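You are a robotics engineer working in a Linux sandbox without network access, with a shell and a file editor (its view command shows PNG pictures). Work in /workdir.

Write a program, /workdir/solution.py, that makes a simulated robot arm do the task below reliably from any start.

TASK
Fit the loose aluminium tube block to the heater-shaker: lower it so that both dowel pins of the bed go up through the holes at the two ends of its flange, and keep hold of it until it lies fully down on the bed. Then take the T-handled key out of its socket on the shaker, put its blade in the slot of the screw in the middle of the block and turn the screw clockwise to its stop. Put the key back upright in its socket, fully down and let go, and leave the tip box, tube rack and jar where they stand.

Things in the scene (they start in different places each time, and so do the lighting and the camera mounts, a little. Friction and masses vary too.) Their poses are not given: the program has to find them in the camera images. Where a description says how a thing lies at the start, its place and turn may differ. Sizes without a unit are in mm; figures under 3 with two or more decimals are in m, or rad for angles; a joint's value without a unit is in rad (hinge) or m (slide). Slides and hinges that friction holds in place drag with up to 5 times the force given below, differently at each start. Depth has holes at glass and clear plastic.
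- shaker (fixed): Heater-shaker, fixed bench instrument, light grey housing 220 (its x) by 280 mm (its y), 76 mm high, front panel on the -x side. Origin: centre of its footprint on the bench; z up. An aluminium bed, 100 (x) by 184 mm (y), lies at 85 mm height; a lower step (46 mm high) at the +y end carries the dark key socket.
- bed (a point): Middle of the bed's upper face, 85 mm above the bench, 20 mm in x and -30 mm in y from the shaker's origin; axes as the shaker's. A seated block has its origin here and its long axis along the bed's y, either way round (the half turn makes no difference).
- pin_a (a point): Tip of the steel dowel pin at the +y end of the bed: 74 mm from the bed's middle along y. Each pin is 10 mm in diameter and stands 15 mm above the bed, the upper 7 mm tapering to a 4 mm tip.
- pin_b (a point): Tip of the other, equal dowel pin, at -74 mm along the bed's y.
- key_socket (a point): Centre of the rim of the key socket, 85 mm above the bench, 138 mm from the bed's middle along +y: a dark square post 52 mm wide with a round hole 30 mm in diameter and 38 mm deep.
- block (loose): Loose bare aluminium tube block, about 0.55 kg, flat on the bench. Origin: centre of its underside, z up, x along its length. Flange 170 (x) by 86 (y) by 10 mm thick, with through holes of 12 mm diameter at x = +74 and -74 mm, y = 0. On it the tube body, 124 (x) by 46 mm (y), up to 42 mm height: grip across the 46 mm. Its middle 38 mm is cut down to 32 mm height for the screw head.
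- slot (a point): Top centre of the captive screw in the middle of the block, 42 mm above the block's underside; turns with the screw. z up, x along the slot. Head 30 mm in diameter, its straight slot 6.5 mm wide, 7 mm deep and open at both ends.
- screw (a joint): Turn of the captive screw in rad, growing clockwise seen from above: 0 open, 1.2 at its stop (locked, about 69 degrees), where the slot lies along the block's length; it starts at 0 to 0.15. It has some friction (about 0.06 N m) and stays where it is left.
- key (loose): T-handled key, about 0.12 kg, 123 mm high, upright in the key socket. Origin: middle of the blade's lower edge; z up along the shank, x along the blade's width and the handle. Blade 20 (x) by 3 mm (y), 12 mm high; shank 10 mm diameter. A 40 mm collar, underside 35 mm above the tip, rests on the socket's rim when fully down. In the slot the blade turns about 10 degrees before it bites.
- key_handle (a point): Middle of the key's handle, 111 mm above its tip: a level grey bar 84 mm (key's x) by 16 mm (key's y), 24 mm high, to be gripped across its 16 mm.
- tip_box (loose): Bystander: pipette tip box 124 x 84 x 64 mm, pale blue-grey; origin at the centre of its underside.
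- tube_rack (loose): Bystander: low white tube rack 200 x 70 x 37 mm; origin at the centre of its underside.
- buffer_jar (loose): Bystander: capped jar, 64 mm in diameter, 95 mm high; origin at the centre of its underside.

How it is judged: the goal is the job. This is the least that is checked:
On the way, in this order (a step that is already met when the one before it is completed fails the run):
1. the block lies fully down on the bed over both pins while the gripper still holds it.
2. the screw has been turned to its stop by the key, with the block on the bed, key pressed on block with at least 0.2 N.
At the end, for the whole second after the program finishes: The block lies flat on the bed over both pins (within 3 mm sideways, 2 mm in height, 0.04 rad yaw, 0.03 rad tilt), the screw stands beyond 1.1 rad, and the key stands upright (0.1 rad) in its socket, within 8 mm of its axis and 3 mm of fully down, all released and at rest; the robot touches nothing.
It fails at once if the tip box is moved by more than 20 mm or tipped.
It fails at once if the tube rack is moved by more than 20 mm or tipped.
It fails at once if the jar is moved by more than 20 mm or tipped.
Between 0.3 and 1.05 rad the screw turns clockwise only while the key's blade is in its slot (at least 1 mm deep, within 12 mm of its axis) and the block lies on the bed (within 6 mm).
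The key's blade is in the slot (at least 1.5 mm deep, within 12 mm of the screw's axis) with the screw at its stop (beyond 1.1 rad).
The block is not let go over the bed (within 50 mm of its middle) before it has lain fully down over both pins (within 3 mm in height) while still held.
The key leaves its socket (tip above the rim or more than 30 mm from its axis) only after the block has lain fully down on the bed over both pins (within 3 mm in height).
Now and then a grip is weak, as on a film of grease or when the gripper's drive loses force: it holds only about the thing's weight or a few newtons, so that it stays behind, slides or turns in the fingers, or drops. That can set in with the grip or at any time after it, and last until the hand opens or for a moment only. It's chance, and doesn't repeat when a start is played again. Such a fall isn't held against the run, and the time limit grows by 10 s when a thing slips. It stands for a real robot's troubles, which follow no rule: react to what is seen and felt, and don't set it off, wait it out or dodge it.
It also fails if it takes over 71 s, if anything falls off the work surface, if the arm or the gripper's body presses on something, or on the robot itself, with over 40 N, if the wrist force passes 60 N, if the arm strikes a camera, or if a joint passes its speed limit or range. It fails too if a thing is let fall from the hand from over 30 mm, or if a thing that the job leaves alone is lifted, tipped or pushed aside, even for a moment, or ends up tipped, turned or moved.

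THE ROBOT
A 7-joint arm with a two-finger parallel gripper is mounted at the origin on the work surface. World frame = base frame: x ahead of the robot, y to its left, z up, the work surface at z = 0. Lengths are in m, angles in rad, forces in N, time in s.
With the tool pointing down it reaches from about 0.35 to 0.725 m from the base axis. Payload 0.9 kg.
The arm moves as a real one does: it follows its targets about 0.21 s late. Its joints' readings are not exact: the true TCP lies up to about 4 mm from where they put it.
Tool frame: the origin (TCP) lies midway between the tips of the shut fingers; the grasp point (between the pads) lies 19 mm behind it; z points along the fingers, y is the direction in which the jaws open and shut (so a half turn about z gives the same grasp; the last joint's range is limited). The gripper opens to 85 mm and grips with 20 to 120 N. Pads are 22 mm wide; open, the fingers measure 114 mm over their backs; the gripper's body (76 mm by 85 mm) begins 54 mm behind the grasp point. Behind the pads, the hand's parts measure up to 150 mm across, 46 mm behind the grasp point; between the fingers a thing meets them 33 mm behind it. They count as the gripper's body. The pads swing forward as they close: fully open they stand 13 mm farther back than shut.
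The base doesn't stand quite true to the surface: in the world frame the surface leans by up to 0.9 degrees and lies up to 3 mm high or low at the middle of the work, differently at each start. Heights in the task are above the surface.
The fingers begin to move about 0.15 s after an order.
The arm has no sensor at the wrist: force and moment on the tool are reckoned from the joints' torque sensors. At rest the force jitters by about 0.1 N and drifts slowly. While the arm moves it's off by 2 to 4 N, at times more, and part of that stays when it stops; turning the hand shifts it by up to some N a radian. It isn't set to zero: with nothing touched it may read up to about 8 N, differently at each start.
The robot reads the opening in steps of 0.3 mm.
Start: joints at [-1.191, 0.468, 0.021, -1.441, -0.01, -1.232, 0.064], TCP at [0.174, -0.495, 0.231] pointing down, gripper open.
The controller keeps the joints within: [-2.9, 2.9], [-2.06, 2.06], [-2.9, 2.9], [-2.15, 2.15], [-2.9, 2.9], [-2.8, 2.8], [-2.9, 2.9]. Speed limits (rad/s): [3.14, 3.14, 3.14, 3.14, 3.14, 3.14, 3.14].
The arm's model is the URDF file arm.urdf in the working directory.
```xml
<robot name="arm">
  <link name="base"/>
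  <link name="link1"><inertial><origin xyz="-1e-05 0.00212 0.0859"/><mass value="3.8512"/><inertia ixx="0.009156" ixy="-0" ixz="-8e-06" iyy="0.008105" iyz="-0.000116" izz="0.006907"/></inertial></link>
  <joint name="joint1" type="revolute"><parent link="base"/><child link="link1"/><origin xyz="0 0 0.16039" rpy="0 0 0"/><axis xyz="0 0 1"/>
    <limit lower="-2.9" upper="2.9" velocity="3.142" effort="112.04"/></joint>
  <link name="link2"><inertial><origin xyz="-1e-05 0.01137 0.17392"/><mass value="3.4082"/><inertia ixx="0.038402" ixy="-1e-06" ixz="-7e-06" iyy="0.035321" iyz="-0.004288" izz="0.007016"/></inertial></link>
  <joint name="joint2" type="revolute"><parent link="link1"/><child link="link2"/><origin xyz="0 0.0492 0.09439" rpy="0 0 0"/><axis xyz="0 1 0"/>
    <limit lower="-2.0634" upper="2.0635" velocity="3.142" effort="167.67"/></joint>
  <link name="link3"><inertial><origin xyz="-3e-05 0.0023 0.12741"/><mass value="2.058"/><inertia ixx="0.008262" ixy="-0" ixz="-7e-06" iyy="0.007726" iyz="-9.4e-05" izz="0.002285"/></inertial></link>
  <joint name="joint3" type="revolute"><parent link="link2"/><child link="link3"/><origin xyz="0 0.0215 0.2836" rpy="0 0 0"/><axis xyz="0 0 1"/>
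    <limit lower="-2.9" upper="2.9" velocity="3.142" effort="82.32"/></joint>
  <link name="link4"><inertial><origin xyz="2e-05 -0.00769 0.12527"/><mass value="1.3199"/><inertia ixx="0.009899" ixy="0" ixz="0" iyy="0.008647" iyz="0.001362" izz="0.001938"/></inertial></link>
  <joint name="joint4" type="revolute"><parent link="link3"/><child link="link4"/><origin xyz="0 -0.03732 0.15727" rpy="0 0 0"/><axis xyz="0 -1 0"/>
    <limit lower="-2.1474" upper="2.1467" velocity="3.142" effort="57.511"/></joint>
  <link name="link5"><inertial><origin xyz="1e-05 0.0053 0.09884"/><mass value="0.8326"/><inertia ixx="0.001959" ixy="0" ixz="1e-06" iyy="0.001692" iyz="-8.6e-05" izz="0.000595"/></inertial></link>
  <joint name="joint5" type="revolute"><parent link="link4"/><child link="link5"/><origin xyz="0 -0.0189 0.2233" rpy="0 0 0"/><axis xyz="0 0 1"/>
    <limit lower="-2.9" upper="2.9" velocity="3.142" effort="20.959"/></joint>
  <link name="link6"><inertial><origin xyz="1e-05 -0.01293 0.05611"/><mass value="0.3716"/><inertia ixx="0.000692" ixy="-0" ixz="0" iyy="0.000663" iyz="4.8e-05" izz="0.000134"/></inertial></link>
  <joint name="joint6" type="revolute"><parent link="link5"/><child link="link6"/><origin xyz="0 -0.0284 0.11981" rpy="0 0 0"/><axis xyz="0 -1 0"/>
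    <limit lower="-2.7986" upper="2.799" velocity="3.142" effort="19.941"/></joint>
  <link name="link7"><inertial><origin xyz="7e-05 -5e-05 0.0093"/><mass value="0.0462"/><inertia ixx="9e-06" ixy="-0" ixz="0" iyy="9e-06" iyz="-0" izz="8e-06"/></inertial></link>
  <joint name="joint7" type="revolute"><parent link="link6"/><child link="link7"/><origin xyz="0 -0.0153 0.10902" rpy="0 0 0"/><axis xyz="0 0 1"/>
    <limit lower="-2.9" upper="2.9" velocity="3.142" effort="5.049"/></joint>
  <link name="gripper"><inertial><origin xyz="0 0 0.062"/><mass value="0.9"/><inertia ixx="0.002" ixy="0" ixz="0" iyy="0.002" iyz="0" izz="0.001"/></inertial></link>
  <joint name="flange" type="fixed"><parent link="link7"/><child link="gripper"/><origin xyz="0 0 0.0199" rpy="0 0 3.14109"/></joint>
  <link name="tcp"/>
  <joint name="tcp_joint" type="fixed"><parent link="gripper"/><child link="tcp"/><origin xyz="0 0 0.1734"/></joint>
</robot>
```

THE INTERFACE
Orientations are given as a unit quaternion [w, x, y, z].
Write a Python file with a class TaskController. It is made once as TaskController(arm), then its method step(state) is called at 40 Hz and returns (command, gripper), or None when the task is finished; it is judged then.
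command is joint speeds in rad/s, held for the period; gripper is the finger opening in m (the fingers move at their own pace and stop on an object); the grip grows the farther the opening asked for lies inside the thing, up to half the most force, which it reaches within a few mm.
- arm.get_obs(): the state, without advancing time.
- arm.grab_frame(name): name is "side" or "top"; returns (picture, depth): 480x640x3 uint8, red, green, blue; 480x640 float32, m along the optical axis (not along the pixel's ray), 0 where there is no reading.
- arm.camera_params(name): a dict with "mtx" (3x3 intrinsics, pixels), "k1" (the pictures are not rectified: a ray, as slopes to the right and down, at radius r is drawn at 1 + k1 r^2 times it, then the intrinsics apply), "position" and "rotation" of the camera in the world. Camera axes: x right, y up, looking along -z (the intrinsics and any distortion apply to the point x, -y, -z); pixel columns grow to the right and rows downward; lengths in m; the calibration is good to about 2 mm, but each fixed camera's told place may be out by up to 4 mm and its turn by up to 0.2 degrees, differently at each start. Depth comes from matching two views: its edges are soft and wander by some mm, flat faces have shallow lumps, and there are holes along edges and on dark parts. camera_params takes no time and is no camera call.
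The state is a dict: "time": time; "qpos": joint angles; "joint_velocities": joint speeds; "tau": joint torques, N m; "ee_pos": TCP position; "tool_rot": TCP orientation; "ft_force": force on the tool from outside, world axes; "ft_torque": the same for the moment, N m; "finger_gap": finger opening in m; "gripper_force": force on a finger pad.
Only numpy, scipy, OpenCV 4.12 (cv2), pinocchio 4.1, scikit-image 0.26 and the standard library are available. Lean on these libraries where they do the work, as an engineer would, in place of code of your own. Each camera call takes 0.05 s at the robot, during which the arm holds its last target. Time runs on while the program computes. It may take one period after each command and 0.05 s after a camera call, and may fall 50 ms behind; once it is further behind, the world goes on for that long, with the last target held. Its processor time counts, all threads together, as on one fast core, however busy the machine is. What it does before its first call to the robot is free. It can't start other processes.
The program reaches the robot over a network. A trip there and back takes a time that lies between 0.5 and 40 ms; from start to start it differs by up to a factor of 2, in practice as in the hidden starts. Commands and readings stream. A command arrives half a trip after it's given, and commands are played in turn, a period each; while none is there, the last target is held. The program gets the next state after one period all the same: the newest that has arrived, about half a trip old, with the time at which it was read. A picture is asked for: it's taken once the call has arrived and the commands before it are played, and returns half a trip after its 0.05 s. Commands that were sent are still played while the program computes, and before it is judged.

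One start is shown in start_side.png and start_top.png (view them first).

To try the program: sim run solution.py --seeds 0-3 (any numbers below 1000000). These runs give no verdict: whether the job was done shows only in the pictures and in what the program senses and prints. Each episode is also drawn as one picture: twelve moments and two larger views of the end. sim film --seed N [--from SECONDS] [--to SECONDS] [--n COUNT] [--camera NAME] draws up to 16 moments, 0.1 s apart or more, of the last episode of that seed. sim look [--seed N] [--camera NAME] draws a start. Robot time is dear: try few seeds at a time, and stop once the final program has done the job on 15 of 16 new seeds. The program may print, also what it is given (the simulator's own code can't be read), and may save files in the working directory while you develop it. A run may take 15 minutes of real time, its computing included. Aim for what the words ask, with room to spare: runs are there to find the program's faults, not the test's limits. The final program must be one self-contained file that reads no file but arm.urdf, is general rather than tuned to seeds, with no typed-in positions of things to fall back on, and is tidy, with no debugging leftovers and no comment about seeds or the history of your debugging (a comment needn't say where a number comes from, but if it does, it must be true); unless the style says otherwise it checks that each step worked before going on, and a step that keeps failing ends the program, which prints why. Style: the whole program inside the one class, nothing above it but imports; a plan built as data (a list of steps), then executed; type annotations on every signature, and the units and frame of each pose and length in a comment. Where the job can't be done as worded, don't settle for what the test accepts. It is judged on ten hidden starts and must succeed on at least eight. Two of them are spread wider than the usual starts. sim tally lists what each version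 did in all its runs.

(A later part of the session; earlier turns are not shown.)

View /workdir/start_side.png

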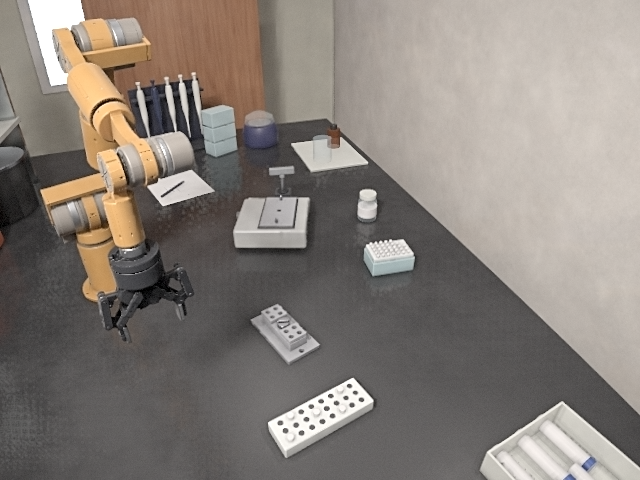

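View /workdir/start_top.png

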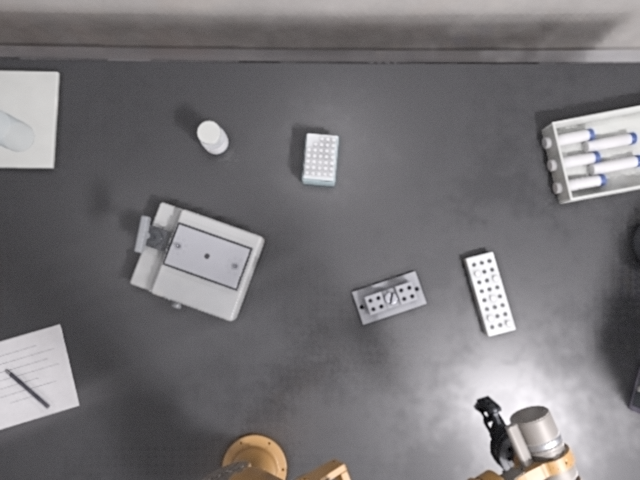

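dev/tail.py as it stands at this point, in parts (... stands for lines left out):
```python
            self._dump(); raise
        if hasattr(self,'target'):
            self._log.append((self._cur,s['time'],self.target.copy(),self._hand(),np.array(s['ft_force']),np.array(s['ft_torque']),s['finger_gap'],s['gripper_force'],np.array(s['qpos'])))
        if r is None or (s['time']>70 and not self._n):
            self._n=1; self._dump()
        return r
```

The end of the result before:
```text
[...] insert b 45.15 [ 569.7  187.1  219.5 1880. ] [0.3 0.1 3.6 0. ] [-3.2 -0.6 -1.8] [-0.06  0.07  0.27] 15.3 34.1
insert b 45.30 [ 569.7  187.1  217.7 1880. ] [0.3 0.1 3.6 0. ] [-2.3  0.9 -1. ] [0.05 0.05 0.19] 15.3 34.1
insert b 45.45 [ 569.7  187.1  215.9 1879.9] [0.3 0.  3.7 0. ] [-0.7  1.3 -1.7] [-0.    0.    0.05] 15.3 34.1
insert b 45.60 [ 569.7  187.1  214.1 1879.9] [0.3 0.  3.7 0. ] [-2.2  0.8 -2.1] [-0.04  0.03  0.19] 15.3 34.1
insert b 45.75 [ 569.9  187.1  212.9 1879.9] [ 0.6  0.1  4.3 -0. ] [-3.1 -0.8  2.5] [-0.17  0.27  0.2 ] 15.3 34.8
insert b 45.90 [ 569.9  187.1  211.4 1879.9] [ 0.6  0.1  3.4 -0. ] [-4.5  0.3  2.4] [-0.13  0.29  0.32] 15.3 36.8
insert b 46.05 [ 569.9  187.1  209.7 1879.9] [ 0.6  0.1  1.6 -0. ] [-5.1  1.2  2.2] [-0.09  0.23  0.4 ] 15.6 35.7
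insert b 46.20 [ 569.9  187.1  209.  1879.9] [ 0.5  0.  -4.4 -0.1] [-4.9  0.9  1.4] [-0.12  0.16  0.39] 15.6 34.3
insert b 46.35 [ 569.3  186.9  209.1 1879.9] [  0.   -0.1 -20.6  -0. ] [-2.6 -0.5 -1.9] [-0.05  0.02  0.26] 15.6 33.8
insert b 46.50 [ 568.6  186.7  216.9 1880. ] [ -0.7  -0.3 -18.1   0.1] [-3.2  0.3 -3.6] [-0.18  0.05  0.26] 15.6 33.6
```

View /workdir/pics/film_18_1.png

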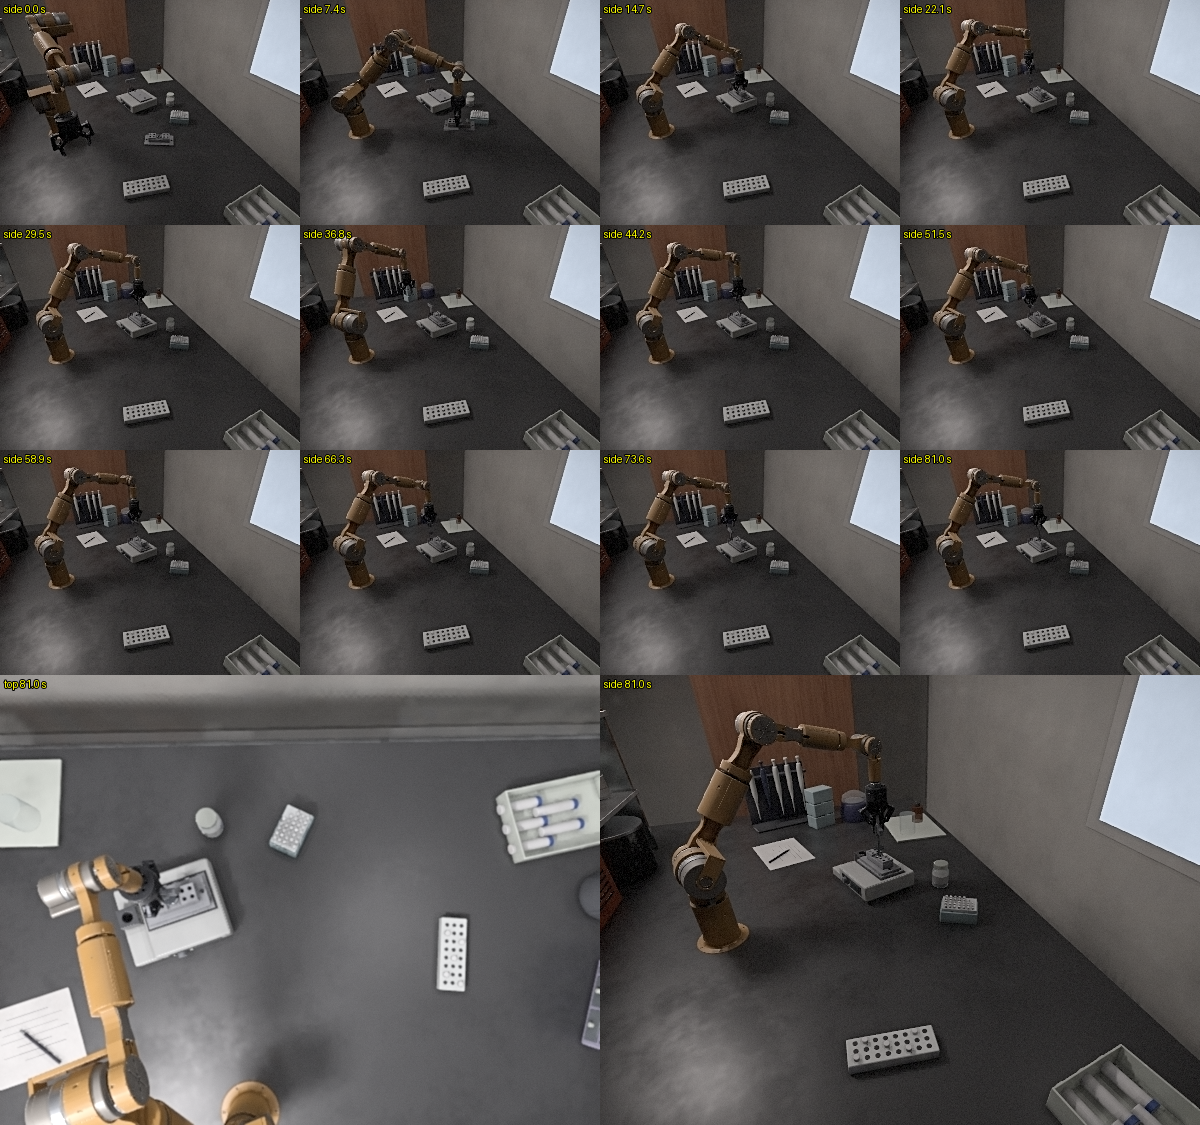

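```bash
cd /workdir; cat > solution.py <<'E'
import itertools
from typing import Any, Callable, Generator, Optional

import cv2
import numpy as np
import pinocchio as pin
from scipy import ndimage, optimize
from scipy.spatial.transform import Rotation


class TaskController:
    """Seats the tube block on the shaker, locks its screw with the key and puts the key back.

    Units: m, rad, s, N and N m throughout.
    Frame: unless a comment names another, poses and heights are in the bench frame, whose z = 0 is
    the bench's surface and whose x and y lie along the world's, as the top camera sees them.
    A pose is (x, y, z, yaw, tilt x, tilt y): a turn by yaw about z, then by the rotation vector tilt.
    A hand pose is the TCP's: x is the tool's x, and z points back along the fingers.
    """

    Action = Generator[None, None, Any]  # yields once per control period

    PERIOD = 0.025  # s
    TRIES = 4  # failures of one step that end the program
    JOINT_SPEED = 2.4  # rad/s
    WRIST_RANGE = 2.7  # rad, use made of the last joint's range
    FIRM_GRIP = 45.0  # N on a pad; a full grip is 60 N
    UP, TURN = np.eye(6)[2:4]  # pose changes of 1 m along z and 1 rad of yaw

    BED_HEIGHT = 0.085  # m above the bench; the socket's rim is as high
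    PIN_HEIGHT = 0.015  # m above the bed
    SOCKET = np.array([0.0, 0.138, 0.0])  # m, bed frame: centre of the socket's rim
    # m, block frame: the dark tube wells in the top of the body
    WELLS = np.array([[x, y, 0.042] for x in (-0.051, -0.030, 0.030, 0.051) for y in (-0.011, 0.011)])
    BLOCK_WIDTH = 0.046  # m, across the tube body
    BLOCK_OPENING = 0.072  # m, jaws on the way down to the block
    FLANGE_TOUCH = 0.002  # m, block frame: TCP height when the jaws, so far open, touch the flange
    BLOCK_GRIP = 0.012  # m, block frame: TCP height in the grip
    CARRY_HEIGHT = 0.115  # m above the bench: underside of the carried block
    SLOT_TOP = 0.042  # m, block frame: top of the screw
    SLOT_DEPTH = 0.007  # m
    BLADE_PLAY = 0.28  # rad by which the hand leads the slot while it drives the screw
    STOP_MOMENT = 0.55  # N m, well above the screw's drag
    KEY_SUNK = 0.035  # m from the key's tip up to its collar
    KEY_WIDTH = 0.016  # m, across the handle
    KEY_OPENING = 0.045  # m, jaws around the handle
    KEY_GRIP = 0.090  # m, key frame: TCP height in the grip
    CLEAR_HEIGHT = 0.24  # m above the bench: the TCP clears the key, and a held key clears the block

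    def __init__(self, arm: Any) -> None:
        self.arm = arm
        self.model = pin.buildModelFromUrdf("arm.urdf")
        self.data = self.model.createData()
        self.tcp = self.model.getFrameId("tcp")
        self.cameras = {name: arm.camera_params(name) for name in ("top", "side")}
        self.rays = {name: self._rays(params) for name, params in self.cameras.items()}
        self.joints: Optional[np.ndarray] = None  # rad, commanded
        self.opening = 0.085  # m, commanded
        self.held = 0.0  # m, width of the thing in the fingers; 0 with none
        self.faltered = False  # whether the pad force has sagged since the fingers closed
        # Each step: its name, its action, what to do when it fails, and the step to go on from then.
        self.plan = [
            ("survey", self._survey, self._pause, "survey"),
            ("find block", self._find_block, self._stand_clear, "find block"),
            ("grip block", self._grip_block, self._put_block_back, "find block"),
            ("carry block", self._carry_block, self._put_block_back, "find block"),
            ("sight block", self._sight_block, self._put_block_back, "find block"),
            ("seat block", self._seat_block, self._put_block_back, "find block"),
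            ("release block", self._release_block, self._stand_clear, "find block"),
            ("find key", self._find_key, self._stand_clear, "find key"),
            ("grip key", self._grip_key, self._put_key_back, "find key"),
            ("insert blade", self._insert_blade, self._put_key_back, "check key"),
            ("turn screw", self._turn_screw, self._put_key_back, "check key"),
            ("return key", self._return_key, self._put_key_back, "check key"),
            ("check key", self._check_key, self._centre_key, "check key"),
            ("check screw", self._check_screw, self._pause, "find key"),
        ]
        self.program = self._execute()

    def step(self, state: dict) -> Optional[tuple[np.ndarray, float]]:
        """Advance the plan by one period; returns joint speeds (rad/s) and the opening (m)."""
        self.state = state
        if self.joints is None:
            self.joints = np.array(state["qpos"])
        before = self.joints
        try:
            next(self.program)
        except StopIteration:
            return None
        return (self.joints - before) / self.PERIOD, self.opening

    def _execute(self) -> Action:
        """Run the plan. A step reports that it has not worked by raising RuntimeError."""
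        names = [step[0] for step in self.plan]
        failures = dict.fromkeys(names, 0)
        index = 0
        while index < len(self.plan):
            name, action, recover, resume = self.plan[index]
            try:
                yield from action()
                index += 1
                continue
            except RuntimeError as fault:
                failures[name] += 1
                print(f"{self.state['time']:.1f} s: '{name}' failed: {fault}")
            try:
                yield from recover()
            except RuntimeError as fault:
                print(f"Stopped: could not recover from '{name}': {fault}")
                return
            if failures[name] == self.TRIES:
                print(f"Stopped: '{name}' failed {self.TRIES} times.")
                return
            index = names.index(resume)
        print(f"Done after {self.state['time']:.1f} s.")

    @staticmethod
    def _require(condition: bool, fault: str) -> None:
        if not condition:
            raise RuntimeError(fault)

    # ---------------------------------------------------------------- steps: the block

    def _survey(self) -> Action:
        self._locate_bench()
        self.target = self._pose([0, 0, 0], self.joints[0] - self.joints[6])
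        self.target = self._hand()  # commanded hand pose
        self._look()
        self.bed = self._locate_bed()  # pose
        self.socket = self._offset(self.bed, self.SOCKET)  # pose
        self.spot: Optional[np.ndarray] = None  # pose in which the block was first found
        yield

    def _find_block(self) -> Action:
        self._look()
        self.block = self._locate_block()  # pose
        if self.spot is None:
            self.spot = self.block
        yield

    def _grip_block(self) -> Action:
        """Feel for the flange with the fingertips, then grip the body just above it."""
        block = self._facing(self.block, self._azimuth(self.block))
        self.opening = self.BLOCK_OPENING
        yield from self._travel(self._offset(block, [0, 0, 0.065]), block[2] + 0.12)
        yield from self._pause(0.2)
        blocked = yield from self._lower(0.065 - self.FLANGE_TOUCH - 0.014, 0.07, 12)
        self._require(not blocked, "the hand met something above the flange")
        touched = yield from self._lower(0.028, 0.015, 6)
        self._require(touched, "the fingertips did not find the flange")
        miss = self._above(block) - self.FLANGE_TOUCH  # m
        self.note("touch", miss * 1000)
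        if block[2] == 0:  # on the bench the block's height is surer than the hand's
            self._correct(np.array([0, 0, -miss]))
        else:
            block = self._offset(block, [0, 0, miss])
        yield from self._move(self._offset(block, [0, 0, self.BLOCK_GRIP]))
        yield from self._settle()
        self.in_hand = np.array([0, 0, -self._above(block)])  # m, hand frame: the block's origin
        yield from self._close(self.BLOCK_WIDTH)
        yield from self._rise(max(self.CARRY_HEIGHT, block[2] + 0.045) + self.BLOCK_GRIP)
        self._require(not self.faltered, "the grip is weak")

    def _carry_block(self) -> Action:
        towards = self._half_turn(self._azimuth(self.camera.translation - self.bed[:3]), self.target[3])
        yaws = np.array([towards - 0.55, towards + 0.55, self._half_turn(self.bed[3] + np.pi / 2, towards)])
        yaws += self._unwind(self.bed, yaws)
        if abs(yaws[2] - yaws[0]) < abs(yaws[2] - yaws[1]):
            yaws = yaws[[1, 0, 2]]
        height = self.CARRY_HEIGHT - self.in_hand[2]
        self.views = [self._pose(np.r_[self.bed[:2], height], yaw) for yaw in yaws[:2]]  # hand poses
        self.seated = self._pose(self.bed, yaws[2])  # pose of the block when on the bed
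        yield from self._travel(self.views[0], self.target[2])

    def _sight_block(self) -> Action:
        """See the held block at two turns of the hand; the centre it turns about is the true TCP."""
        rows, misses = [], []
        for view in self.views:
            yield from self._move(view)
            yield from self._settle()
            self._look()
            hand = self._hand()
            seen = self._locate_held_block(hand + self.in_hand[2] * self.UP)
            rows.append(np.c_[np.eye(2), self._rotation(hand)[:2, :2]])
            misses.append(seen[:2] - hand[:2])
        error, offset = np.linalg.solve(np.vstack(rows), np.concatenate(misses)).reshape(2, 2)  # m
        self.note("calib", error * 1000, offset * 1000)
        self._require(abs(offset[1]) < 0.003, "the block moves in the fingers")
        self._correct(np.r_[error, 0])
        self.in_hand[:2] = offset

    def _seat_block(self) -> Action:
        """Press the block down; it is seated when the hand gets low enough and the wells show in place."""
        for shift in (0, 0.005, -0.005):  # m along the block
            down = self._offset(self.seated, [shift, 0, 0] - self.in_hand)
            yield from self._move(self._pose(np.r_[down[:2], self.views[0][2]], down[3]))
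            yield from self._align(self.target)
            touched = yield from self._lower(self.target[2] - down[2] + 0.012, 0.018, 18)
            gap = self._above(down)  # m
            self.note("seat", touched, gap * 1000, (self._hand() - down) * 1000)
            if touched and gap < 0.005:
                self._look()
                seen = self._locate_held_block(self.seated)
                self.note("seen", (seen - self.seated) * 1000)
                if np.linalg.norm(seen[:2] - self.bed[:2]) < 0.003:
                    return
            yield from self._rise(self.views[0][2])
        raise RuntimeError("the block does not go down over the pins")

    def _release_block(self) -> Action:
        yield from self._open(self.BLOCK_OPENING)
        yield from self._stand_clear()
        self._look()
        self._check_block()

    def _put_block_back(self) -> Action:
        """Set whatever is still in the fingers down where the block first lay, and clear the view."""
        self.held = 0.0
        yield from self._rise(self.CARRY_HEIGHT + 0.035)
        if self._is_holding():
            spot = self._facing(self.spot, self._azimuth(self.spot))
            yield from self._travel(spot + 0.06 * self.UP, self.target[2])
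            yield from self._settle()
            yield from self._lower(0.06, 0.03, 15)
            yield from self._open(self.BLOCK_OPENING)
        self.opening = self.BLOCK_OPENING
        yield from self._stand_clear()

    # ---------------------------------------------------------------- steps: the key

    def _find_key(self) -> Action:
        self._look()
        self._check_block()
        self.slot = self._locate_slot()  # pose of the top of the screw, x along the slot
        self.key = self._locate_key()  # pose
        yield

    def _take_handle(self) -> Action:
        key = self._facing(self.key, self._azimuth(self.bed) + 0.5)
        self.opening = self.KEY_OPENING
        yield from self._travel(key + (self.KEY_GRIP + 0.045) * self.UP, self.CLEAR_HEIGHT - 0.03)
        yield from self._pause()
        blocked = yield from self._lower(0.045, 0.07, 10)
        self._require(not blocked, "the hand met something above the handle")
        yield from self._close(self.KEY_WIDTH)
        self.key_grip = self._above(key)  # m, key frame: TCP height

    def _grip_key(self) -> Action:
        yield from self._take_handle()
        yield from self._rise(self.CLEAR_HEIGHT)
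        self._require(not self.faltered, "the grip is weak")

    def _insert_blade(self) -> Action:
        """Lower the blade on the screw; where it lands on the head, try again to either side."""
        slot = self._facing(self.slot, self.target[3])
        slot[3] += self._unwind(slot, slot[3] - np.array([0, self._turn_left() + 0.5]))
        yield from self._move(self._pose(np.r_[slot[:2], self.CLEAR_HEIGHT], slot[3]), 0.3)
        for shift in (0, 0.0025, -0.0025, 0.005, -0.005):  # m across the slot
            top = self._offset(slot, [0, shift, self.key_grip])
            yield from self._align(self._pose(np.r_[top[:2], self.target[2]], slot[3]))
            touched = yield from self._lower(self.target[2] - top[2] + self.SLOT_DEPTH + 0.006, 0.018, 6)
            depth = -self._above(top)  # m
            self.note("blade", shift, touched, depth * 1000, (self._hand() - top) * 1000)
            if self.faltered or not touched:
                yield from self._regrip_key()
                return
            if depth > 0.004:
                return
            yield from self._rise(top[2] + 0.008)
        raise RuntimeError("the blade does not find the slot")

    def _regrip_key(self) -> Action:
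        """Take a new grip on the key while it stands in the slot, propped between the fingers."""
        print(f"{self.state['time']:.1f} s: the key's grip is weak, gripping again")
        yield from self._open(self.KEY_WIDTH + 0.014)
        floor = self.slot - self.SLOT_DEPTH * self.UP
        yield from self._move(self.target + (floor[2] + self.KEY_GRIP - self.target[2]) * self.UP)
        yield from self._settle()
        yield from self._close(self.KEY_WIDTH)
        self.key_grip = self._above(floor)
        yield from self._lower(0.003, 0.01, 5)

    def _turn_screw(self) -> Action:
        """Turn clockwise, pressing lightly, until the moment on the tool shows the stop."""
        locked = self.target[3] - self._turn_left()  # hand's yaw along the block
        stop = locked - self.BLADE_PLAY  # hand's yaw at which the stop is due
        rest, moment = self.state["ft_torque"][2], 0.0
        while self.target[3] > stop - 0.3 and moment < (self.STOP_MOMENT if self._hand()[3] < stop + 0.05 else 1.5):
            if self.faltered:
                yield from self._regrip_key()
            speed = np.clip(4 * (self.target[3] - stop), 0.3, 0.8)  # rad/s
            yield from self._send(self.target - speed * self.PERIOD * self.TURN)
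            moment = self.state["ft_torque"][2] - rest
        self.note("turn", moment, self._hand()[3] - stop, self.target[3] - stop)
        yield from self._move(self._pose(self.target, max(locked - 0.03, self._hand()[3] + 0.25)))
        yield from self._pause(0.3)
        if self.faltered:
            yield from self._regrip_key()
        self._require(moment >= self.STOP_MOMENT, "no stop was felt")

    def _return_key(self) -> Action:
        """Lower the key until its collar rests; where the blade lands on the rim, try to either side."""
        rim = self._pose(self.socket, self.target[3]) + self.key_grip * self.UP
        if np.linalg.norm(self.target[:2] - rim[:2]) > 0.02:
            yield from self._move(self.target + 0.012 * self.UP, 0.05)
            yield from self._travel(rim + 0.025 * self.UP, self.CLEAR_HEIGHT)
        for shift in (0, 0.007, -0.007, 0.014, -0.014):  # m along the blade
            top = self._offset(rim, [shift, 0, 0])
            yield from self._move(top + 0.025 * self.UP)
            yield from self._pause(0.3)
            blocked = yield from self._lower(0.025 + self.KEY_SUNK - 0.008, 0.035, 6)
            if not blocked:
                yield from self._lower(0.018, 0.015, 5)
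            self.note("return", shift, blocked, (self._hand() - top) * 1000)
            if self._above(top) < -0.013:
                yield from self._open(self.KEY_OPENING)
                yield from self._stand_clear()
                return
            yield from self._rise(top[2] + 0.025)
        raise RuntimeError("the blade does not find the socket")

    def _put_key_back(self) -> Action:
        """Return the key if it is still in the fingers, and clear the view."""
        self.held = 0.0
        if self._is_holding():
            yield from self._return_key()
        else:
            self.opening = self.KEY_OPENING
            yield from self._stand_clear()

    def _check_key(self) -> Action:
        yield from self._find_key()
        self.note("final", self._turn_left(), (self.key - self.socket)[:2] * 1000)
        self._require(np.linalg.norm(self.key[:2] - self.socket[:2]) < 0.0065, "the key is off the socket's axis")

    def _centre_key(self) -> Action:
        yield from self._find_key()
        yield from self._take_handle()
        yield from self._rise(self.target[2] + 0.06)
        yield from self._return_key()

    def _check_screw(self) -> Action:
        self._require(self._turn_left() < 0.07, "the screw is short of its stop")
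        yield

    def _turn_left(self) -> float:
        """Clockwise turn (rad) from the slot as last seen to the screw's stop."""
        return self._half_turn(self.slot[3] - self.block[3], 0.6)

    def _check_block(self) -> None:
        self.block, score = self._fit_wells(self.seated, self.WELLS, 0.006, 0.08)
        miss = self.block - self.seated
        self.note("block", miss * 1000, score)
        self._require(score > 0.15 and np.linalg.norm(miss[:2]) < 0.003 and abs(miss[3]) < 0.03,
                      "the block is not seen over the pins")

    # ---------------------------------------------------------------- motion

    def _hand(self) -> np.ndarray:
        """Measured hand pose, its yaw counted as the target's is."""
        tool = Rotation.from_quat(self.state["tool_rot"], scalar_first=True).as_matrix() * [1, -1, -1]
        hand = self.bench.actInv(pin.SE3(tool, np.array(self.state["ee_pos"])))
        tilt = pin.log3(pin.Quaternion.FromTwoVectors(np.eye(3)[2], hand.rotation[:, 2]).matrix())
        yaw = self._azimuth(pin.exp3(-tilt) @ hand.rotation[:, 0])
        return np.r_[hand.translation, self._half_turn(yaw, self.target[3]), tilt[:2]]

    def _above(self, pose: np.ndarray) -> float:
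        """Measured height (m) of the TCP in the frame of a pose."""
        return float((self._hand() - pose)[:3] @ self._rotation(pose)[:, 2])

    def _correct(self, error: np.ndarray) -> None:
        """Take note that the hand truly lies `error` (m) from where it was thought to."""
        self.bench = self.bench * pin.SE3(np.eye(3), -error)
        self.target = self.target + np.r_[error, 0, 0, 0]

    def _tick(self) -> Action:
        """Let one period pass, and watch the grip."""
        yield
        if self.held:
            self.faltered |= self.state["gripper_force"] < self.FIRM_GRIP
            self._require(self.state["finger_gap"] > self.held - 0.005, "it slipped from the fingers")

    def _send(self, pose: np.ndarray) -> Action:
        """Command a hand pose for one period, keeping the elbow upright."""
        self.target = pose
        goal = self.bench * pin.SE3(self._rotation(pose) * [1, -1, -1], pose[:3])  # tool, world frame
        joints = self.joints
        for _ in range(3):
            jacobian = pin.computeFrameJacobian(self.model, self.data, joints, self.tcp, pin.LOCAL_WORLD_ALIGNED)
            now = pin.updateFramePlacement(self.model, self.data, self.tcp)
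            error = np.r_[goal.translation - now.translation, pin.log3(goal.rotation @ now.rotation.T), -0.02 * joints[2]]
            jacobian = np.vstack([jacobian, np.eye(7)[2]])
            joints = joints + np.linalg.solve(jacobian.T @ jacobian + 1e-5 * np.eye(7), jacobian.T @ error)
        change = np.clip(joints, self.model.lowerPositionLimit + 0.05, self.model.upperPositionLimit - 0.05) - self.joints
        self.joints = self.joints + change / max(1.0, abs(change).max() / (self.JOINT_SPEED * self.PERIOD))
        yield from self._tick()

    def _move(self, goal: np.ndarray, speed: float = 0.5) -> Action:
        """Command a straight, eased move to a hand pose at up to `speed` (m/s)."""
        start, change = self.target, goal - self.target
        length, turn = np.linalg.norm(change[:3]), np.linalg.norm(change[3:])
        duration = max(1.5 * length / speed, 2 * np.sqrt(length), turn / 1.3, 0.8 * np.sqrt(turn))  # s
        for share in np.linspace(0, 1, int(duration / self.PERIOD) + 2)[1:]:
            yield from self._send(start + change * share ** 2 * (3 - 2 * share))

    def _rise(self, height: float) -> Action:
        """Go straight up to a TCP height (m), unless already above it."""
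        if height > self.target[2] + 0.001:
            yield from self._move(self.target + (height - self.target[2]) * self.UP, 0.3)
            yield from self._pause(0.1)

    def _travel(self, goal: np.ndarray, height: float) -> Action:
        """Go up, across no lower than a TCP height (m), and down to a hand pose."""
        yield from self._rise(height)
        yield from self._move(goal + max(height - goal[2], 0) * self.UP)
        yield from self._move(goal, 0.3)

    def _pause(self, duration: float = 0.25) -> Action:
        """Hold still for a time (s)."""
        for _ in range(round(duration / self.PERIOD)):
            yield from self._tick()

    def _settle(self) -> Action:
        """Wait until the arm has caught up with its target."""
        yield from self._pause()
        for _ in range(12):
            before = self._hand()
            yield from self._pause(0.05)
            change = self._hand() - before
            if np.linalg.norm(change[:3]) < 0.00015 and np.linalg.norm(change[3:]) < 0.003:
                return

    def _align(self, goal: np.ndarray) -> Action:
        """Move to a hand pose, then take the arm's sideways following error out of the target."""
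        yield from self._move(goal)
        yield from self._settle()
        yield from self._send(self.target + (goal - self._hand()) * [1, 1, 0, 0, 0, 0])

    def _lower(self, distance: float, speed: float, force: float) -> Action:
        """Advance along the fingers by up to `distance` (m) at `speed` (m/s). Returns whether a push
        of `force` (N) stopped the hand, which is then left pressing about that hard."""
        start, axis = self.target, self._rotation(self.target)[:, 2]
        rest = self.state["ft_force"] @ axis
        for elapsed in np.arange(self.PERIOD, distance / speed + 0.3, self.PERIOD):
            yield from self._send(self._offset(start, [0, 0, -min(speed * elapsed, distance)]))
            if self.state["ft_force"] @ axis - rest > force:
                yield from self._send(self._offset(start, [0, 0, self._above(start) - 0.001 - force / 8000]))
                yield from self._pause(0.2)
                return True
        return False

    def _close(self, width: float) -> Action:
        """Grip a thing of a given width (m) and check that it is held."""
        self.opening = 0.0
        yield from self._pause(0.6)
        self.note("grip", self.state["finger_gap"] * 1000, self.state["gripper_force"])
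        self._require(abs(self.state["finger_gap"] - width) < 0.004, "the fingers did not close on it")
        self.held, self.faltered = width, False

    def _open(self, opening: float) -> Action:
        """Let go, to a finger opening (m)."""
        self.held, self.opening = 0.0, opening
        yield from self._pause(0.45)

    def _is_holding(self) -> bool:
        return self.opening == 0 and self.state["finger_gap"] > 0.005

    def _stand_clear(self) -> Action:
        """Take the empty hand past the socket, out of the top camera's view of the work."""
        azimuth = self._azimuth(self.socket)
        azimuth += 0.3 * np.sign(azimuth - self._azimuth(self.camera.translation))
        position = [0.54 * np.cos(azimuth), 0.54 * np.sin(azimuth), self.CLEAR_HEIGHT]  # m
        yield from self._travel(self._pose(position, np.clip(self.target[3], azimuth - 2, azimuth + 2)), self.CLEAR_HEIGHT - 0.03)
        yield from self._pause()

    # ---------------------------------------------------------------- geometry

    @staticmethod
    def _pose(position: Any, yaw: float) -> np.ndarray:
        """A level pose at the first three values (m) of `position`."""
        return np.r_[position[:3], yaw, 0, 0]

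    @staticmethod
    def _rotation(poses: np.ndarray) -> np.ndarray:
        """Rotation matrix of one pose or of each row of poses."""
        tilt = Rotation.from_rotvec(poses[..., [4, 5, 3]] * [1, 1, 0])
        return (tilt * Rotation.from_rotvec(poses[..., [3]] * [0, 0, 1])).as_matrix()

    def _place(self, poses: np.ndarray, points: Any) -> np.ndarray:
        """Points (n x 3, m) in the frame of each pose, taken to the bench frame (... x n x 3)."""
        return np.atleast_2d(points) @ np.swapaxes(self._rotation(poses), -1, -2) + poses[..., None, :3]

    def _offset(self, pose: np.ndarray, point: Any) -> np.ndarray:
        """The pose shifted to a point (m) given in its own frame."""
        return np.r_[self._place(pose, point)[0], pose[3:]]

    @staticmethod
    def _azimuth(vector: np.ndarray) -> float:
        return float(np.arctan2(vector[1], vector[0]))

    @staticmethod
    def _half_turn(yaw: float, near: float) -> float:
        """The yaw (rad), give or take half turns, that is closest to `near`."""
        return near + (yaw - near + np.pi / 2) % np.pi - np.pi / 2

    def _facing(self, pose: np.ndarray, near: float) -> np.ndarray:
        """The pose, or its half turn, with the yaw closest to `near` (rad)."""
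        return np.r_[pose[:3], self._half_turn(pose[3], near), pose[4:]]

    def _unwind(self, pose: np.ndarray, yaws: np.ndarray) -> float:
        """The half turn (rad), if any, that keeps hand yaws at a pose within the last joint's range."""
        wrist = yaws - self._azimuth(pose)
        return 0.0 if abs(wrist).max() < self.WRIST_RANGE else -np.pi * np.sign(wrist.mean())

    # ---------------------------------------------------------------- vision

    @staticmethod
    def _rays(params: dict) -> np.ndarray:
        """Each pixel's ray at a depth of 1 m, camera frame (x right, y down, z ahead)."""
        rows, columns = np.mgrid[:480, :640]
        drawn = (np.dstack([columns, rows]) - params["mtx"][:2, 2]) / np.diag(params["mtx"])[:2]
        slope = drawn
        for _ in range(6):
            slope = drawn / (1 + params["k1"] * (slope ** 2).sum(-1, keepdims=True))
        return np.dstack([slope, np.ones((480, 640))]).astype(np.float32)

    def _locate_bench(self) -> None:
        """Fit the bench's plane in both cameras. The arm goes by their mean, the top camera by its own."""
        mounts, planes = [], []
        for name, params in self.cameras.items():
            rotation = Rotation.from_quat(params["rotation"], scalar_first=True).as_matrix() * [1, -1, -1]
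            depth = self.arm.grab_frame(name)[1][::3, ::3]
            points = (self.rays[name][::3, ::3] * depth[..., None])[depth > 0] @ rotation.T + params["position"]
            points = points[(np.hypot(points[:, 0], points[:, 1]) < 0.85) & (points[:, 0] > 0.15)]  # m, world
            design, plane = np.c_[points[:, :2], np.ones(len(points))], np.zeros(3)
            for band in (0.02, 0.008, 0.005, 0.004):  # m
                near = abs(design @ plane - points[:, 2]) < band
                plane = np.linalg.lstsq(design[near], points[near, 2], rcond=None)[0]
            self._require(near.sum() > 500, f"the {name} camera does not see the bench")
            mounts.append(pin.SE3(rotation, np.array(params["position"])))
            planes.append(plane)
        own, self.bench = [pin.SE3(pin.exp3(np.array([b, -a, 0])), np.array([0, 0, c]))  # world frame
                           for a, b, c in (planes[0], np.mean(planes, 0))]
        self.camera = own.actInv(mounts[0])  # top camera, bench frame
        self.camera.translation = np.r_[self.bench.actInv(mounts[0]).translation[:2], self.camera.translation[2]]

    def _look(self) -> None:
        """Take two top pictures; keep their point cloud (m), log brightness and small dark marks."""
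        pictures, depths = zip(*[self.arm.grab_frame("top") for _ in range(2)])
        depth = np.where(np.min(depths, 0) > 0, np.mean(depths, 0), 0).astype(np.float32)
        depth = np.where(depth > 0, depth, cv2.dilate(depth, np.ones((7, 7))))
        self.cloud = cv2.transform(self.rays["top"] * depth[..., None], self.camera.homogeneous[:3])
        self.cloud[depth == 0] = 0
        grey = np.mean([cv2.cvtColor(picture, cv2.COLOR_RGB2GRAY) for picture in pictures], 0, dtype=np.float32) + 20
        fine, coarse, around = [cv2.GaussianBlur(grey, (0, 0), sigma) for sigma in (0.8, 2.5, 5)]
        self.shade = ndimage.spline_filter(np.log(grey))
        self.marks = ndimage.spline_filter((coarse - fine) / around)

    def _pixels(self, points: np.ndarray) -> np.ndarray:
        """Rows and columns in the top picture of points (m)."""
        params = self.cameras["top"]
        local = (points - self.camera.translation) @ self.camera.rotation
        slope = local[..., :2] / local[..., 2:]
        drawn = slope * (1 + params["k1"] * (slope ** 2).sum(-1, keepdims=True))
        return np.moveaxis(drawn * np.diag(params["mtx"])[:2] + params["mtx"][:2, 2], -1, 0)[::-1]

    def _sample(self, image: np.ndarray, poses: np.ndarray, points: np.ndarray) -> np.ndarray:
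        """Values of a spline-filtered image at points (m) in the frame of each pose."""
        return ndimage.map_coordinates(image, self._pixels(self._place(poses, points)), prefilter=False, mode="nearest")

    def _excess(self, poses: np.ndarray, points: np.ndarray) -> np.ndarray:
        """How much higher (m) the surface is seen than points (m) in the frame of each pose."""
        placed = self._place(poses, points)
        return ndimage.map_coordinates(self.cloud[..., 2], self._pixels(placed), order=1) - placed[..., 2]

    @staticmethod
    def _fit(score: Callable, guess: np.ndarray, ranges: dict[int, tuple[float, float]]) -> tuple[np.ndarray, float]:
        """The best-scoring pose near a guess, and its score: a grid search, then a local one.
        `ranges` gives the span and the grid's pitch (m or rad) of each pose value that is free."""
        spans, pitches = np.array(list(ranges.values())).T
        basis = np.eye(6)[list(ranges)] * pitches[:, None]
        counts = np.rint(spans / pitches).astype(int)
        grid = guess + (np.indices(2 * counts + 1).reshape(len(basis), -1).T - counts) @ basis
        best = grid[np.argmax(score(grid))]

        def cost(change: np.ndarray) -> float:
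            return -score(best + change @ basis)

        simplex = np.vstack([np.zeros(len(basis)), np.eye(len(basis)) / 2])
        result = optimize.minimize(cost, simplex[0], method="Nelder-Mead",
                                   options={"initial_simplex": simplex, "xatol": 0.02, "fatol": 1})
        return best + result.x @ basis, -result.fun

    def _patches(self, mask: np.ndarray, least: int) -> list[tuple[np.ndarray, float, float]]:
        """Patches of at least `least` pixels in a mask, in front of the robot, largest first:
        each one's level pose at its median height, its length and its width (m)."""
        x, y, _ = np.moveaxis(self.cloud, -1, 0)
        mask = (mask & (x > 0.15) & (np.hypot(x, y) < 0.85)).astype(np.uint8)
        _, labels, stats, _ = cv2.connectedComponentsWithStats(cv2.morphologyEx(mask, cv2.MORPH_OPEN, np.ones((3, 3))))
        patches = []
        for label in np.argsort(-stats[:, cv2.CC_STAT_AREA]):
            if label and stats[label, cv2.CC_STAT_AREA] >= least:
                points = self.cloud[labels == label]
                centre, size, angle = cv2.minAreaRect(points[:, :2].copy())
                yaw = np.radians(angle + 90 * (size[1] > size[0]))
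                patches.append((self._pose([*centre, np.median(points[:, 2])], yaw), max(size), min(size)))
        return patches

    def _locate_bed(self) -> np.ndarray:
        """Bed pose: roughly from the shaker's relief, then from the bed's dark border and centre hole."""
        # m, bed frame: points on the shaker and the bench around it, and along the border
        x, y = np.mgrid[-0.145:0.11:0.025, -0.125:0.19:0.025].reshape(2, -1)
        outside = (abs(x + 0.02) > 0.11) | (abs(y - 0.03) > 0.14)
        z = np.select([outside, (abs(x) < 0.05) & (abs(y) < 0.092), y < 0.105, abs(x) < 0.026], [-0.085, 0, -0.009, 0], -0.039)
        border = np.array([[side * 0.052, along, -0.005] for side in (-1, 1) for along in np.linspace(-0.085, 0.085, 12)]
                          + [[along, side * 0.094, -0.005] for side in (-1, 1) for along in np.linspace(-0.04, 0.04, 8)])

        def on_relief(poses: np.ndarray) -> np.ndarray:
            return -np.minimum(abs(self._excess(poses, np.c_[x, y, z])), 0.015).mean(-1)

        def on_border(poses: np.ndarray) -> np.ndarray:
            return self._sample(self.marks, poses, border).mean(-1)

        def on_hole(poses: np.ndarray) -> np.ndarray:
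            return self._sample(self.marks, poses, np.zeros(3))[..., 0]

        patches = self._patches(abs(self.cloud[..., 2] - 0.08) < 0.015, 3000)
        self._require(bool(patches), "the shaker is not seen")
        bed = patches[0][0]
        bed[2] = self.BED_HEIGHT
        bed, _ = self._fit(on_relief, bed, {0: (0.04, 0.01), 1: (0.04, 0.01), 3: (np.pi, np.pi / 24)})
        bed, score = self._fit(on_border, bed, {0: (0.018, 0.003), 1: (0.018, 0.003), 3: (0.15, 0.03)})
        self._require(score > 0.07, "the bed's border is not seen")
        centred, score = self._fit(on_hole, bed, {0: (0.001, 0.001), 1: (0.001, 0.001)})
        self.note("bed", bed, (centred - bed) * 1000, score)
        return centred if np.linalg.norm(centred - bed) < 0.0015 else bed

    def _fit_wells(self, guess: np.ndarray, wells: np.ndarray, reach: float, turn: float) -> tuple[np.ndarray, float]:
        """Block pose within `reach` (m) and `turn` (rad) of a guess that puts `wells` (m, block frame)
        on dark marks, and how dark the paler of them are."""
        def on_wells(poses: np.ndarray) -> np.ndarray:
            return np.minimum(self._sample(self.marks, poses, wells), 0.6).mean(-1)

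        pose, _ = self._fit(on_wells, guess, {0: (reach, 0.002), 1: (reach, 0.002)} | ({3: (turn, 0.04)} if turn else {}))
        return pose, float(np.sort(self._sample(self.marks, pose, wells))[len(wells) // 4 - 1])

    def _locate_block(self) -> np.ndarray:
        """Block pose, wherever it lies face up: the ridge shaped like its body that shows its wells."""
        # m, block frame: points on top of the body and of the flange
        relief = np.array([[x, y, 0.041] for x in (-0.05, -0.04, -0.03, 0.03, 0.04, 0.05) for y in (-0.008, 0.008)]
                          + [[x, y, 0.011] for x in np.linspace(-0.07, 0.07, 11) for y in (-0.035, 0.035)])

        def on_relief(poses: np.ndarray) -> np.ndarray:
            return -np.log1p((self._excess(poses, relief) / 0.005) ** 2).mean(-1)

        disc = cv2.getStructuringElement(cv2.MORPH_ELLIPSE, (31, 31))
        ridges = cv2.morphologyEx(self.cloud[..., 2].copy(), cv2.MORPH_TOPHAT, disc) > 0.018
        fits = []
        for pose, length, width in self._patches(ridges, 250):
            if 0.09 < length < 0.17 and 0.025 < width < 0.08:
                pose = pose - 0.038 * self.UP
                for _ in range(2):
                    pose, _ = self._fit(on_relief, pose, {2: (0.009, 0.003), 4: (0.4, 0.08), 5: (0.4, 0.08)})
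                    self.note("relief", pose)
                    if pose[2] < 0.007:
                        pose = self._pose([*pose[:2], 0], pose[3])
                    pose, score = self._fit_wells(pose, self.WELLS, 0.014, 0.2)
                fits.append((pose, score))
        scores = [score for _, score in fits]
        self.note("find", fits)
        self._require(max(scores, default=0) > 0.15, "the block is not seen lying face up")
        return fits[np.argmax(scores)][0]

    def _locate_held_block(self, guess: np.ndarray) -> np.ndarray:
        """Pose of the held block, from the four wells on the camera's side of the hand."""
        distances = np.linalg.norm(self._place(guess, self.WELLS) - self.camera.translation, axis=1)
        wells = self.WELLS[:4] if distances[:4].sum() < distances[4:].sum() else self.WELLS[4:]
        pose, score = self._fit_wells(guess, wells, 0.016, 0)
        self.note("held", (pose - guess) * 1000, self._sample(self.marks, pose, wells))
        self._require(score > 0.1, "the block is not seen in the hand")
        return pose

    def _locate_slot(self) -> np.ndarray:
        """Pose of the top of the screw, x along the dark line of its slot."""
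        line = np.outer(np.linspace(-0.011, 0.011, 11), [1, 0, 0])  # m, slot frame

        def on_slot(poses: np.ndarray) -> np.ndarray:  # parallax and shadow shift the line a little
            return np.max([self._sample(self.marks, poses, line + [0, shift, 0]).mean(-1)
                           for shift in np.linspace(-0.003, 0.003, 13)], 0)

        slot, score = self._fit(on_slot, self.block + self.SLOT_TOP * self.UP + 0.6 * self.TURN, {3: (0.8, 0.04)})
        self.note("slot", slot[3] - self.block[3], score)
        self._require(score > 0.05, "the slot is not seen")
        return slot

    def _locate_key(self) -> np.ndarray:
        """Pose of the key standing in its socket, from the edges of its handle."""
        patches = [pose for pose, _, _ in self._patches(abs(self.cloud[..., 2] - 0.165) < 0.025, 60)
                   if np.linalg.norm(pose[:2] - self.socket[:2]) < 0.03]
        self._require(bool(patches), "the key is not seen in its socket")
        guess = self._pose(self.socket - self.KEY_SUNK * self.UP, patches[0][3])
        half = (0.042, 0.008)  # m, key frame: half the handle along x and y
        edges = []  # m, key frame: points just outside and just inside each visible edge
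        for axis, side in itertools.product((0, 1), (-1, 1)):
            out = side * np.eye(3)[axis]
            line = out * half[axis] + np.outer(np.linspace(-0.8, 0.8, 8) * half[1 - axis], np.eye(3)[1 - axis])
            faces_camera = self._rotation(guess) @ out @ (self.camera.translation - guess[:3]) > 0
            edges += [[line + [0, 0, z] + step * out for step in (0.0015, -0.0015)]
                      for z in ((0.123, 0.099) if faces_camera else (0.123,))]

        def on_edges(poses: np.ndarray) -> np.ndarray:
            shades = self._sample(self.shade, poses, np.reshape(edges, (-1, 3))).reshape(*poses.shape[:-1], -1, 2, 8)
            return abs(np.diff(shades, axis=-2)).sum((-1, -2, -3)) / 8

        key, score = self._fit(on_edges, guess, {0: (0.008, 0.002), 1: (0.008, 0.002), 3: (0.35, 0.05)})
        self.note("key", (key - guess) * 1000, score)
        return key
E
python - <<'E'
s=open('/workdir/dev/tail.py').read()
s=s.replace("        if r is None or","""        w=bool(self.held and s['gripper_force']<52)
        if w!=getattr(self,'_w',False): print('   !!! weak' if w else '   !!! weak ends',round(s['time'],2),self._cur,round(s['gripper_force'],1),round(s['finger_gap']*1000,1))
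        self._w=w
        if r is None or""")
open('/workdir/dev/tail.py','w').write(s)
E
python dev/off.py && sh dev/go.sh 2-5
```

```text
Traceback (most recent call last):
  File "/workdir/dev/off.py", line 12, in <module>
    list(c._survey());list(c._find_block());c.slot=c._locate_slot();k=c._locate_key()
    ~~~~^^^^^^^^^^^^^
  File "<string>", line 126, in _survey
TypeError: 'NoneType' object is not subscriptable
```

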